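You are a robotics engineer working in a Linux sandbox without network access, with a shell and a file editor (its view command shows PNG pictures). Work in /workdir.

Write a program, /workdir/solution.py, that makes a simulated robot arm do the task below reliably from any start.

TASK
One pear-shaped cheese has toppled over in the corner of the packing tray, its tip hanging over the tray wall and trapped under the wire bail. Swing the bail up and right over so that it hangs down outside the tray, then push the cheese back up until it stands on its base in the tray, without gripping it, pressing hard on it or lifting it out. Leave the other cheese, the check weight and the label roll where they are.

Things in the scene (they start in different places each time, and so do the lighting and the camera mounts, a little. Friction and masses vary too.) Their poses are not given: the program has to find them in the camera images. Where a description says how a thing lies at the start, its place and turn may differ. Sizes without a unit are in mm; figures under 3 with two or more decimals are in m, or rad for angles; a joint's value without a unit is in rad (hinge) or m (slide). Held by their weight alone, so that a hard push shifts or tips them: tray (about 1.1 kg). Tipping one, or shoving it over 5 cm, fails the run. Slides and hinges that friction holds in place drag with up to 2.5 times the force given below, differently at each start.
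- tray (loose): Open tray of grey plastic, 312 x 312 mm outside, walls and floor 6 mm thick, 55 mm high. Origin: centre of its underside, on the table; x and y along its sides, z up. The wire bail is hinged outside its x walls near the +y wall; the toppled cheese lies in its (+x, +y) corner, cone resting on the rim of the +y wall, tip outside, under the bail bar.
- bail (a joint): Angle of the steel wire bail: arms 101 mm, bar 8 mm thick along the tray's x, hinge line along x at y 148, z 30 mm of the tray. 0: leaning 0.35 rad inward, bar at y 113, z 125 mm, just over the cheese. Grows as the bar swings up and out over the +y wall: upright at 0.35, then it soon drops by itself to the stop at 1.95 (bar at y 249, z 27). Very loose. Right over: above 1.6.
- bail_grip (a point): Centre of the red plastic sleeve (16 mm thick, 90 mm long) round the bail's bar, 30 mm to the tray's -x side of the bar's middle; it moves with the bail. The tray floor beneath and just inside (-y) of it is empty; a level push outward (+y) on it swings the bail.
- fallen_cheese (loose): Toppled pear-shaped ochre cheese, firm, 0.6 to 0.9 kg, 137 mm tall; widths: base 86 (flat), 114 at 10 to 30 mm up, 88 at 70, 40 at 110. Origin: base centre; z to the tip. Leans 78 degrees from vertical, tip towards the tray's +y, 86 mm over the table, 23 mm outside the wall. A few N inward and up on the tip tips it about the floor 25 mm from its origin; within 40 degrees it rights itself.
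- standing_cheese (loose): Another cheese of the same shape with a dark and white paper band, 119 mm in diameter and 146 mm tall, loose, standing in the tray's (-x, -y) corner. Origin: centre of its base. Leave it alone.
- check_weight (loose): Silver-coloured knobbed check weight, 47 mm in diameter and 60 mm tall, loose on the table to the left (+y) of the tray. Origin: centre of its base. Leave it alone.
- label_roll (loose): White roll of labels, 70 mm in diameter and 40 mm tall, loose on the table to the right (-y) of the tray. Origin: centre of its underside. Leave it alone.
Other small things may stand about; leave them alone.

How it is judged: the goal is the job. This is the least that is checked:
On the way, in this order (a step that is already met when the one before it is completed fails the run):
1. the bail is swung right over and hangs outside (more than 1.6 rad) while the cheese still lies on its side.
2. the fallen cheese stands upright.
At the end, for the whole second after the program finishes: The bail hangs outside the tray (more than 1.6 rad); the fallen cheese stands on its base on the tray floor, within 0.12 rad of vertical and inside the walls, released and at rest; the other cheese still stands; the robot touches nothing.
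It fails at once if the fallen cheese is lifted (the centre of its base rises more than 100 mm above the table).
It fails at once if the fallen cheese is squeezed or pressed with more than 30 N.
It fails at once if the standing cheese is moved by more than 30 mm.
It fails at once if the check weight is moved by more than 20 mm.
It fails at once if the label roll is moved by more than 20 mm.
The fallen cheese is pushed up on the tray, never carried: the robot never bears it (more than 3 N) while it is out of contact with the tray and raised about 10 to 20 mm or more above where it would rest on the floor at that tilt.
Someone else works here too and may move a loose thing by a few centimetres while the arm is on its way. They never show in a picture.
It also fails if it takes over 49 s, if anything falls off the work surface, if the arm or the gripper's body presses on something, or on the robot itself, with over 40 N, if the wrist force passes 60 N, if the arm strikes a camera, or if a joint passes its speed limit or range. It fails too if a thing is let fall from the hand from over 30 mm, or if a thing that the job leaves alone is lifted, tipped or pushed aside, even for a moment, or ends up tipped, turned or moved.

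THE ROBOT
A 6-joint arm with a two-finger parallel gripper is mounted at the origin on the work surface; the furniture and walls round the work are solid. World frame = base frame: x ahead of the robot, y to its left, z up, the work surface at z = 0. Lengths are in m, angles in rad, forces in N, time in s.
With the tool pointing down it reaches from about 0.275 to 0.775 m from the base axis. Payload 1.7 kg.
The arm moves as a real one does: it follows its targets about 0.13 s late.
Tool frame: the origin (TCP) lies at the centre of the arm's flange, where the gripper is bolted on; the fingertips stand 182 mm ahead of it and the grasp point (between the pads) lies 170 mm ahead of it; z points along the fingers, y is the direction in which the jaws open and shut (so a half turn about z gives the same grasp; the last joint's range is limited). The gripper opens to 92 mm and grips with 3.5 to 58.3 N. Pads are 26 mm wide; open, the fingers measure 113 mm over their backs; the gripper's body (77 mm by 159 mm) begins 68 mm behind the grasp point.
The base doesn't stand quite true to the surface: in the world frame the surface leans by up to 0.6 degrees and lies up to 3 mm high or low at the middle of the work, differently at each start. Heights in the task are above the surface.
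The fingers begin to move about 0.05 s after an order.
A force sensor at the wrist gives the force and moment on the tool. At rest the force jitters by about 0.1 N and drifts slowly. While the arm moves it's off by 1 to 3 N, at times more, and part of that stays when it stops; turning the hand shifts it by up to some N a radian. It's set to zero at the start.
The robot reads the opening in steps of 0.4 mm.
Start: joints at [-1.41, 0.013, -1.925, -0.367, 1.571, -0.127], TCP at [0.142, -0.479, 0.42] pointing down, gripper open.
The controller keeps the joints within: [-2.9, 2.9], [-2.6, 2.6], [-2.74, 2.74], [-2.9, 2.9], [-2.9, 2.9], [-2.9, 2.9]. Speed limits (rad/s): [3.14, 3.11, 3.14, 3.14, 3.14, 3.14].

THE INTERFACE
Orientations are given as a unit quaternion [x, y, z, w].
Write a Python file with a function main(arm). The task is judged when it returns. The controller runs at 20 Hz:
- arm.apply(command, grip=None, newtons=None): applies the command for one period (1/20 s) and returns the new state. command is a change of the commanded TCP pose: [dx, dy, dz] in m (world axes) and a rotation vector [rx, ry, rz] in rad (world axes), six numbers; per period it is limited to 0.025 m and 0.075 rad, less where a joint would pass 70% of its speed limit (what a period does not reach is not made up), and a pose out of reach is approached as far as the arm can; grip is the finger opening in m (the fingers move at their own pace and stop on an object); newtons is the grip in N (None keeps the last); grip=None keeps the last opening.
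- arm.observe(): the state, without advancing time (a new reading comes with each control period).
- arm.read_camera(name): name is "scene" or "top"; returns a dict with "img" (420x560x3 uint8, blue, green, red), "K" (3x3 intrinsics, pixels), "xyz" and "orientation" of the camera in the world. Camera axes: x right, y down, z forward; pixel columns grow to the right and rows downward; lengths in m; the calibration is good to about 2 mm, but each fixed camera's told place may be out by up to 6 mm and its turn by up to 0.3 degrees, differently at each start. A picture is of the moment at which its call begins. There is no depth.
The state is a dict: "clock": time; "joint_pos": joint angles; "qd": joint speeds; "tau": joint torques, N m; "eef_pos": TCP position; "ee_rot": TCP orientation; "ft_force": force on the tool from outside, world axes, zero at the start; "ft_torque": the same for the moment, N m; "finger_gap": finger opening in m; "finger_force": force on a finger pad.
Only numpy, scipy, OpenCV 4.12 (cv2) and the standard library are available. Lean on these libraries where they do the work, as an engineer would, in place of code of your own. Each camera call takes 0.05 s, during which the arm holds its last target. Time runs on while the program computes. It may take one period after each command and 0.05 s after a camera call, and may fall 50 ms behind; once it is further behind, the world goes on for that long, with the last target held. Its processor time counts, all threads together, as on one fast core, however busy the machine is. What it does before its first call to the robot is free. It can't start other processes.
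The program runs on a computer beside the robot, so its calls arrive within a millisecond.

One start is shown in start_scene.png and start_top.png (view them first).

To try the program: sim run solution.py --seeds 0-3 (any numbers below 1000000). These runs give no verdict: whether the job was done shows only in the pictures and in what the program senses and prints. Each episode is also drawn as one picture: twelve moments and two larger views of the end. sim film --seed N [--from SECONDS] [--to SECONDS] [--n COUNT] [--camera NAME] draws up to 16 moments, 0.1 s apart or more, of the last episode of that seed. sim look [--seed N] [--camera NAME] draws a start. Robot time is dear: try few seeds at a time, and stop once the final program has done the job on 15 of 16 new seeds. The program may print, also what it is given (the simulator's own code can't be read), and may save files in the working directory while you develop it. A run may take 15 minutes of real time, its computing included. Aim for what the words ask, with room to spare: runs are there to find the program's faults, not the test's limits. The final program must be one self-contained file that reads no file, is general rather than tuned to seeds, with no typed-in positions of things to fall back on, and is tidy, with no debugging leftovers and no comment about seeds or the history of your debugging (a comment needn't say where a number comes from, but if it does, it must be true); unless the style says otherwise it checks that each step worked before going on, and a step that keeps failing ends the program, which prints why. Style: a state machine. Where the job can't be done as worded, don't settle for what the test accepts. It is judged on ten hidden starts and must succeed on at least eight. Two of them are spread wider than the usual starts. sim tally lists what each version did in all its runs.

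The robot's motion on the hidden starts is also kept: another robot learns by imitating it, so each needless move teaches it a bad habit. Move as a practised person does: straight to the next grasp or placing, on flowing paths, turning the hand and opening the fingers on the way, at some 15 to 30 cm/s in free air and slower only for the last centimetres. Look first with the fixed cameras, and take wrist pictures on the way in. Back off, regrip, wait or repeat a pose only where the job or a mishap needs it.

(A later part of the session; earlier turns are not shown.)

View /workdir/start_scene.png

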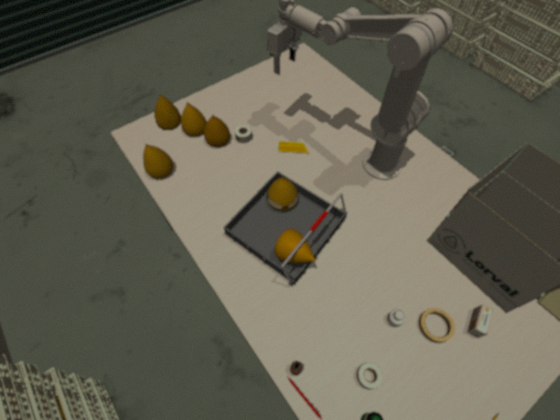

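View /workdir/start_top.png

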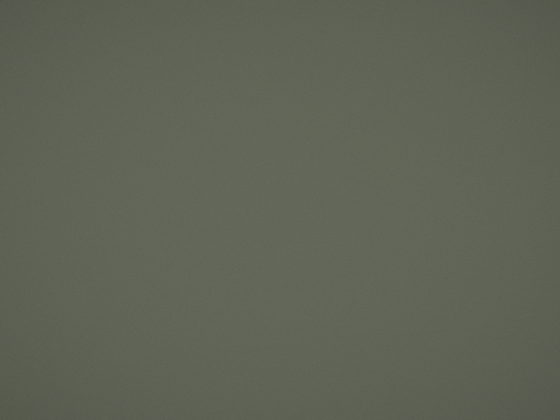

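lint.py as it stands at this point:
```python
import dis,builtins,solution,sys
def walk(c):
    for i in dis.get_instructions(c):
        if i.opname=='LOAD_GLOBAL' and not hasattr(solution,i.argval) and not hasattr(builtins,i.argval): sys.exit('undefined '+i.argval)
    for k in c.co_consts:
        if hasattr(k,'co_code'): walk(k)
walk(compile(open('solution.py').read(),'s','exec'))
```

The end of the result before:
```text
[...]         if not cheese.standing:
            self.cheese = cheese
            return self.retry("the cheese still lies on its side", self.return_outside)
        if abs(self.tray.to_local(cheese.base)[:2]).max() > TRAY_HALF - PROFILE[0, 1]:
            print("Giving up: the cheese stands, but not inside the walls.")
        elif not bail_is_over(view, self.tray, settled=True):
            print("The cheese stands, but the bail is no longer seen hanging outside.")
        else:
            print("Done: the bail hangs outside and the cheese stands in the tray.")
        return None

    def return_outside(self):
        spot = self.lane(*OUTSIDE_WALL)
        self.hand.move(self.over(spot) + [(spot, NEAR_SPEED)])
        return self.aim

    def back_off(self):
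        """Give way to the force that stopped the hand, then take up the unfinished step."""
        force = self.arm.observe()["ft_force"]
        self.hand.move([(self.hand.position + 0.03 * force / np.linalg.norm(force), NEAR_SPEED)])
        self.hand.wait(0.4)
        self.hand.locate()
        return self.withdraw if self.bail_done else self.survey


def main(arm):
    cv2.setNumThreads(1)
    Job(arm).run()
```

```bash
cd /workdir; cat > ends.py <<'E'
import sys,glob,cv2,numpy as np
T=[]
for s in range(int(sys.argv[1]),int(sys.argv[2])+1):
    im=cv2.imread(sorted(glob.glob('pics/film_*_%d.png'%s))[-1])
    a=cv2.resize(im[:225,:300],(600,450),interpolation=cv2.INTER_CUBIC);b=im[675:,600:]
    t=cv2.resize(np.hstack([x[100:400,180:480] for x in (a,b)]),None,fx=1.5,fy=1.5);cv2.putText(t,str(s),(5,25),0,.8,(255,0,0),2);T.append(t)
cv2.imwrite('a.png',np.vstack([np.hstack(T[i:i+2]) for i in range(0,len(T),2)]))
E
sim run solution.py --seeds 500-503 | grep -v -e drawn -e printed | tee o.txt; grep -q Traceback o.txt || sim run solution.py --seeds 504-507 | grep -v -e drawn -e printed; python3 ends.py 500 507
```

View /workdir/a.png

```text
seed 500: ran (9.2 s)
  peaks (forces smoothed over 0.04 s; joint_speed as a share of its limit): {'wrist_N': 2.3, 'joint_speed': 0.3}
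    Done: the bail hangs outside and the cheese stands in the tray.
seed 501: ran (9.45 s)
  peaks (forces smoothed over 0.04 s; joint_speed as a share of its limit): {'wrist_N': 1.8, 'joint_speed': 0.4}
    Done: the bail hangs outside and the cheese stands in the tray.
seed 502: ran (9.45 s)
  peaks (forces smoothed over 0.04 s; joint_speed as a share of its limit): {'wrist_N': 2.11, 'joint_speed': 0.29}
    Done: the bail hangs outside and the cheese stands in the tray.
seed 503: ran (9.0 s)
  peaks (forces smoothed over 0.04 s; joint_speed as a share of its limit): {'wrist_N': 2.23, 'joint_speed': 0.31}
    Done: the bail hangs outside and the cheese stands in the tray.
4 run
seed 504: ran (8.75 s)
  peaks (forces smoothed over 0.04 s; joint_speed as a share of its limit): {'wrist_N': 2.15, 'joint_speed': 0.33}
    Done: the bail hangs outside and the cheese stands in the tray.
seed 505: ran (9.5 s)
  peaks (forces smoothed over 0.04 s; joint_speed as a share of its limit): {'wrist_N': 2.26, 'joint_speed': 0.32}
    Done: the bail hangs outside and the cheese stands in the tray.
seed 506: ran (9.4 s)
  peaks (forces smoothed over 0.04 s; joint_speed as a share of its limit): {'wrist_N': 2.4, 'joint_speed': 0.38}
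    Done: the bail hangs outside and the cheese stands in the tray.
seed 507: ran (9.35 s)
  peaks (forces smoothed over 0.04 s; joint_speed as a share of its limit): {'wrist_N': 1.45, 'joint_speed': 0.33}
    Done: the bail hangs outside and the cheese stands in the tray.
4 run
```

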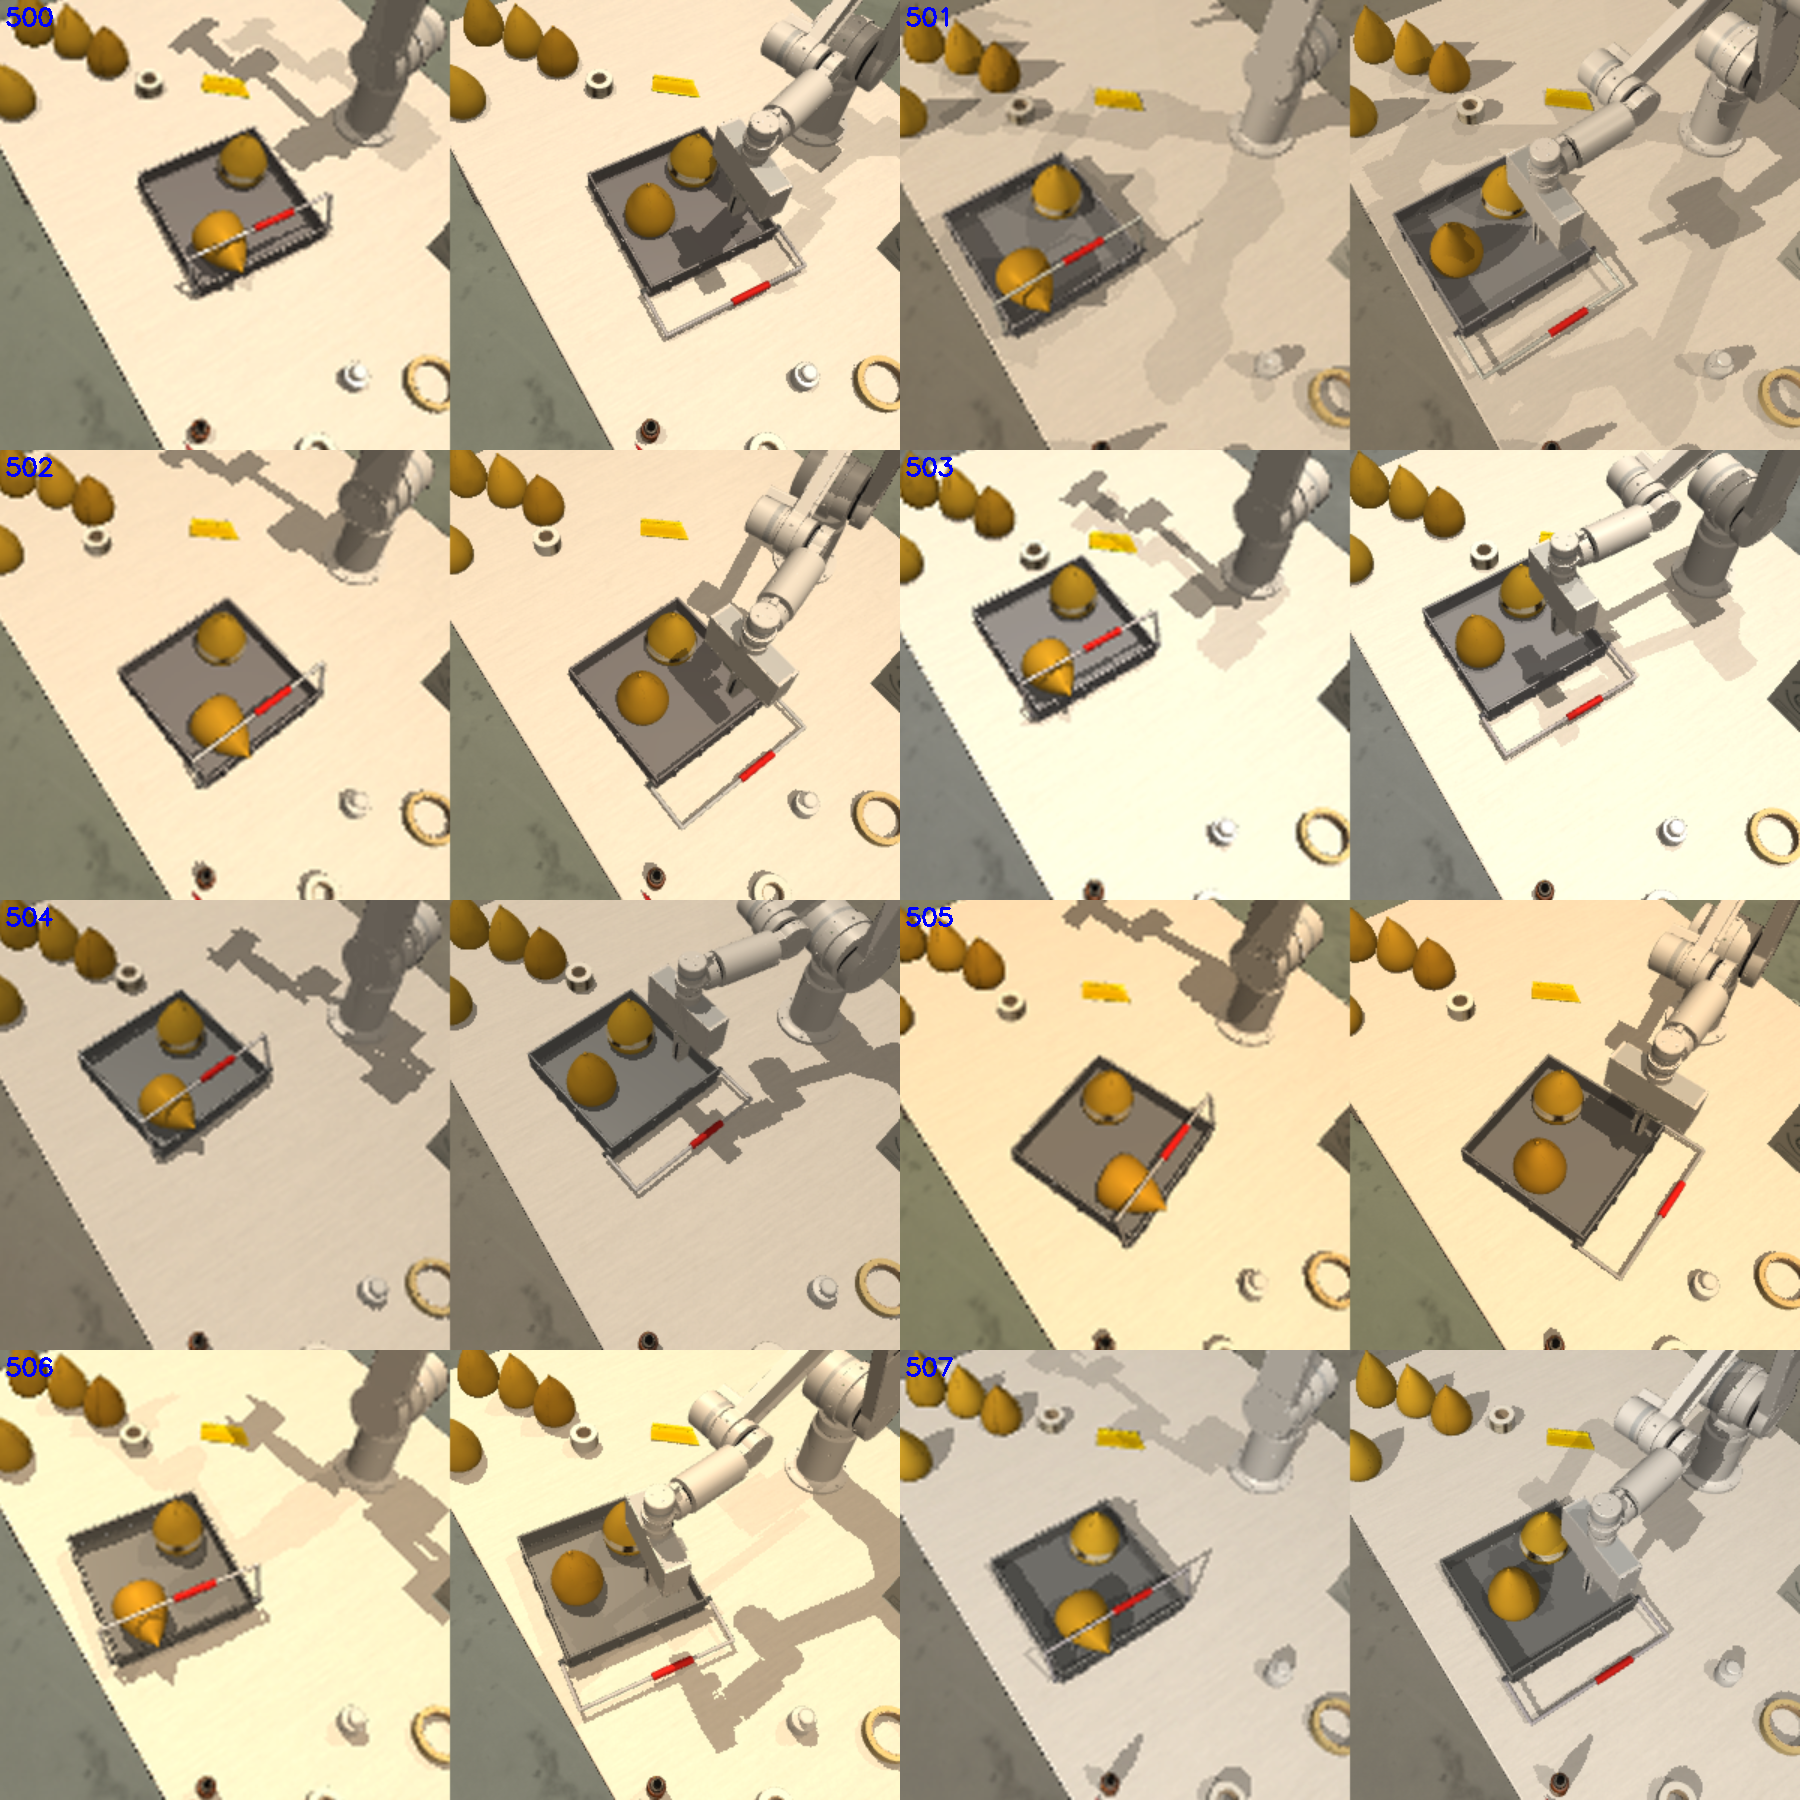

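```bash
cd /workdir; for s in 508-511 512-515; do sim run solution.py --seeds $s | grep -v -e drawn -e printed; done; python3 ends.py 508 515; sim tally; sed -n 1,45p solution.py
```

View /workdir/a.png

```text
seed 508: ran (9.45 s)
  peaks (forces smoothed over 0.04 s; joint_speed as a share of its limit): {'wrist_N': 2.65, 'joint_speed': 0.41}
    Done: the bail hangs outside and the cheese stands in the tray.
seed 509: ran (9.45 s)
  peaks (forces smoothed over 0.04 s; joint_speed as a share of its limit): {'wrist_N': 1.78, 'joint_speed': 0.3}
    Done: the bail hangs outside and the cheese stands in the tray.
seed 510: ran (9.15 s)
  peaks (forces smoothed over 0.04 s; joint_speed as a share of its limit): {'wrist_N': 2.33, 'joint_speed': 0.29}
    Done: the bail hangs outside and the cheese stands in the tray.
seed 511: ran (9.0 s)
  peaks (forces smoothed over 0.04 s; joint_speed as a share of its limit): {'wrist_N': 2.43, 'joint_speed': 0.31}
    Done: the bail hangs outside and the cheese stands in the tray.
4 run
seed 512: ran (9.15 s)
  peaks (forces smoothed over 0.04 s; joint_speed as a share of its limit): {'wrist_N': 2.2, 'joint_speed': 0.34}
    Done: the bail hangs outside and the cheese stands in the tray.
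seed 513: ran (9.15 s)
  peaks (forces smoothed over 0.04 s; joint_speed as a share of its limit): {'wrist_N': 2.24, 'joint_speed': 0.29}
    Done: the bail hangs outside and the cheese stands in the tray.
seed 514: ran (9.0 s)
  peaks (forces smoothed over 0.04 s; joint_speed as a share of its limit): {'wrist_N': 2.2, 'joint_speed': 0.31}
    Done: the bail hangs outside and the cheese stands in the tray.
seed 515: ran (8.6 s)
  peaks (forces smoothed over 0.04 s; joint_speed as a share of its limit): {'wrist_N': 2.38, 'joint_speed': 0.34}
    Done: the bail hangs outside and the cheese stands in the tray.
4 run
version 1, probe.py: 12 runs, on seeds 0-11; peak wrist force 0 N, highest fall 0 mm, largest shift of a thing to be left alone 0 mm
version 2, dev.py: 1 runs, on seeds 1; peak wrist force 4 N, highest fall 3 mm, largest shift of a thing to be left alone 0 mm
version 3, dev.py: 4 runs, on seeds 2-5; peak wrist force 3 N, highest fall 4 mm, largest shift of a thing to be left alone 0 mm
version 4, dev.py: 6 runs, on seeds 6-11; peak wrist force 3 N, highest fall 0 mm, largest shift of a thing to be left alone 0 mm
version 5, dev.py: 4 runs, on seeds 8-11; peak wrist force 3 N, highest fall 4 mm, largest shift of a thing to be left alone 0 mm
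version 6, fault.py: 1 runs, on seeds 6; peak wrist force 2 N, highest fall 4 mm, largest shift of a thing to be left alone 0 mm
version 7, fault.py: 1 runs, on seeds 7; peak wrist force 2 N, highest fall 3 mm, largest shift of a thing to be left alone 0 mm
version 8, fault.py: 1 runs, on seeds 12; peak wrist force 2 N, highest fall 4 mm, largest shift of a thing to be left alone 0 mm
version 9, fault.py: 1 runs, on seeds 1; peak wrist force 2 N, highest fall 4 mm, largest shift of a thing to be left alone 0 mm
version 10, fault.py: 1 runs, on seeds 13; peak wrist force 2 N, highest fall 3 mm, largest shift of a thing to be left alone 0 mm
version 11, solution.py as it stands: 16 runs, on seeds 500-515; peak wrist force 3 N, highest fall 4 mm, largest shift of a thing to be left alone 0 mm
"""Swing the bail out of the way, then push the toppled cheese back onto its base.

Both jobs are done with the back of the shut fingers. The scene camera finds the
tray, the bail and the cheese, follows them during each approach and checks each step.
"""
from collections import Counter
from dataclasses import dataclass
from functools import cached_property

import cv2
import numpy as np
from scipy.integrate import cumulative_trapezoid
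from scipy.interpolate import BSpline
from scipy.ndimage import map_coordinates
from scipy.optimize import least_squares
from scipy.spatial.transform import Rotation

UP = np.array([0.0, 0.0, 1.0])

# Tray and bail, in the tray's frame.
TRAY_HALF, TRAY_HEIGHT, TRAY_WALL = 0.156, 0.055, 0.006
HINGE_Y, HINGE_Z = 0.148, 0.030
BAIL_ARM, BAIL_UPRIGHT, BAIL_OVER, BAIL_STOP = 0.101, 0.35, 1.6, 1.95
SLEEVE_X, SLEEVE_LENGTH, SLEEVE_RADIUS = -0.030, 0.090, 0.008

# Cheese: (height, radius) from base to tip.
PROFILE = np.array([(0, 43), (10, 54), (20, 57), (30, 57), (50, 52), (70, 44),
                    (90, 33), (110, 20), (137, 2)]) / 1000
LYING_TILT = np.radians(78)

# Shut fingers: flange to tip, width, half their thickness, and how far up them they push.
FINGER_LENGTH, FINGER_WIDTH, FINGER_HALF, FINGER_CONTACT = 0.182, 0.026, 0.0105, 0.021


def heading(angle):
    return np.array([np.cos(angle), np.sin(angle), 0.0])


# ---------------------------------------------------------------- models

@dataclass
class Tray:
    x: float
    y: float
    yaw: float
```

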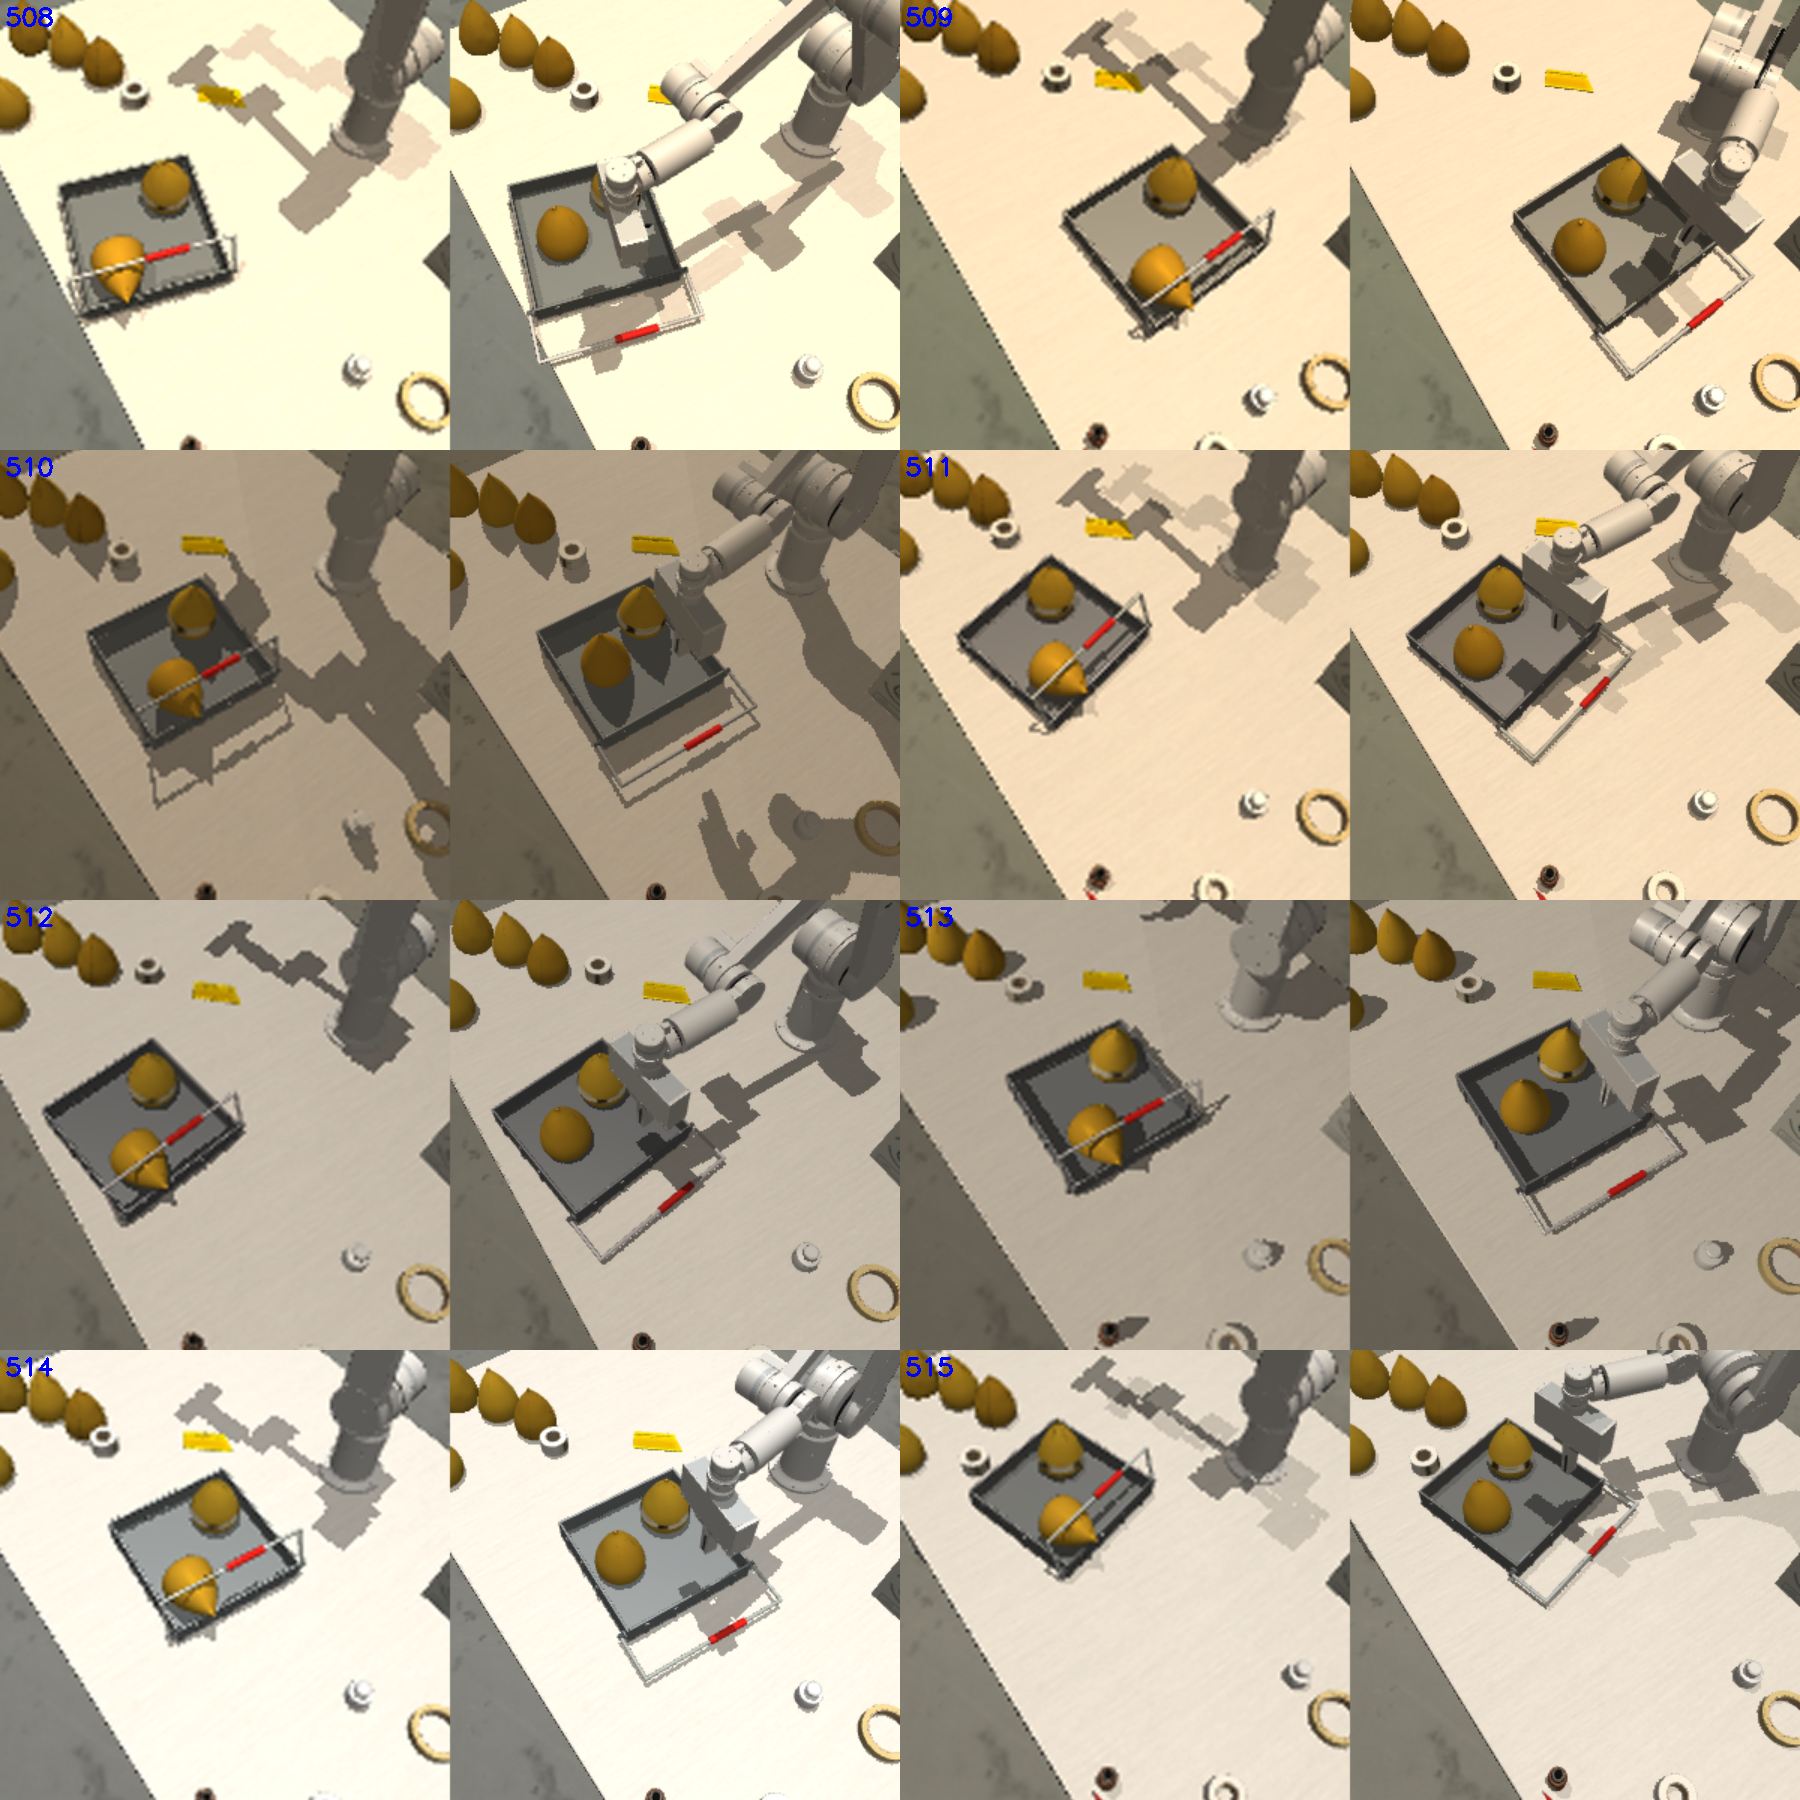

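```bash
cd /workdir; grep -c SLEEVE_RADIUS solution.py; sed -i 's/^SLEEVE_X, SLEEVE_LENGTH, SLEEVE_RADIUS = .*/SLEEVE_X, SLEEVE_LENGTH = -0.030, 0.090/' solution.py; python3 lint.py && echo ok; grep -n -i -E "seed|open\(|pickle|SLEEVE_RADIUS" solution.py
```

```text
1
ok
```

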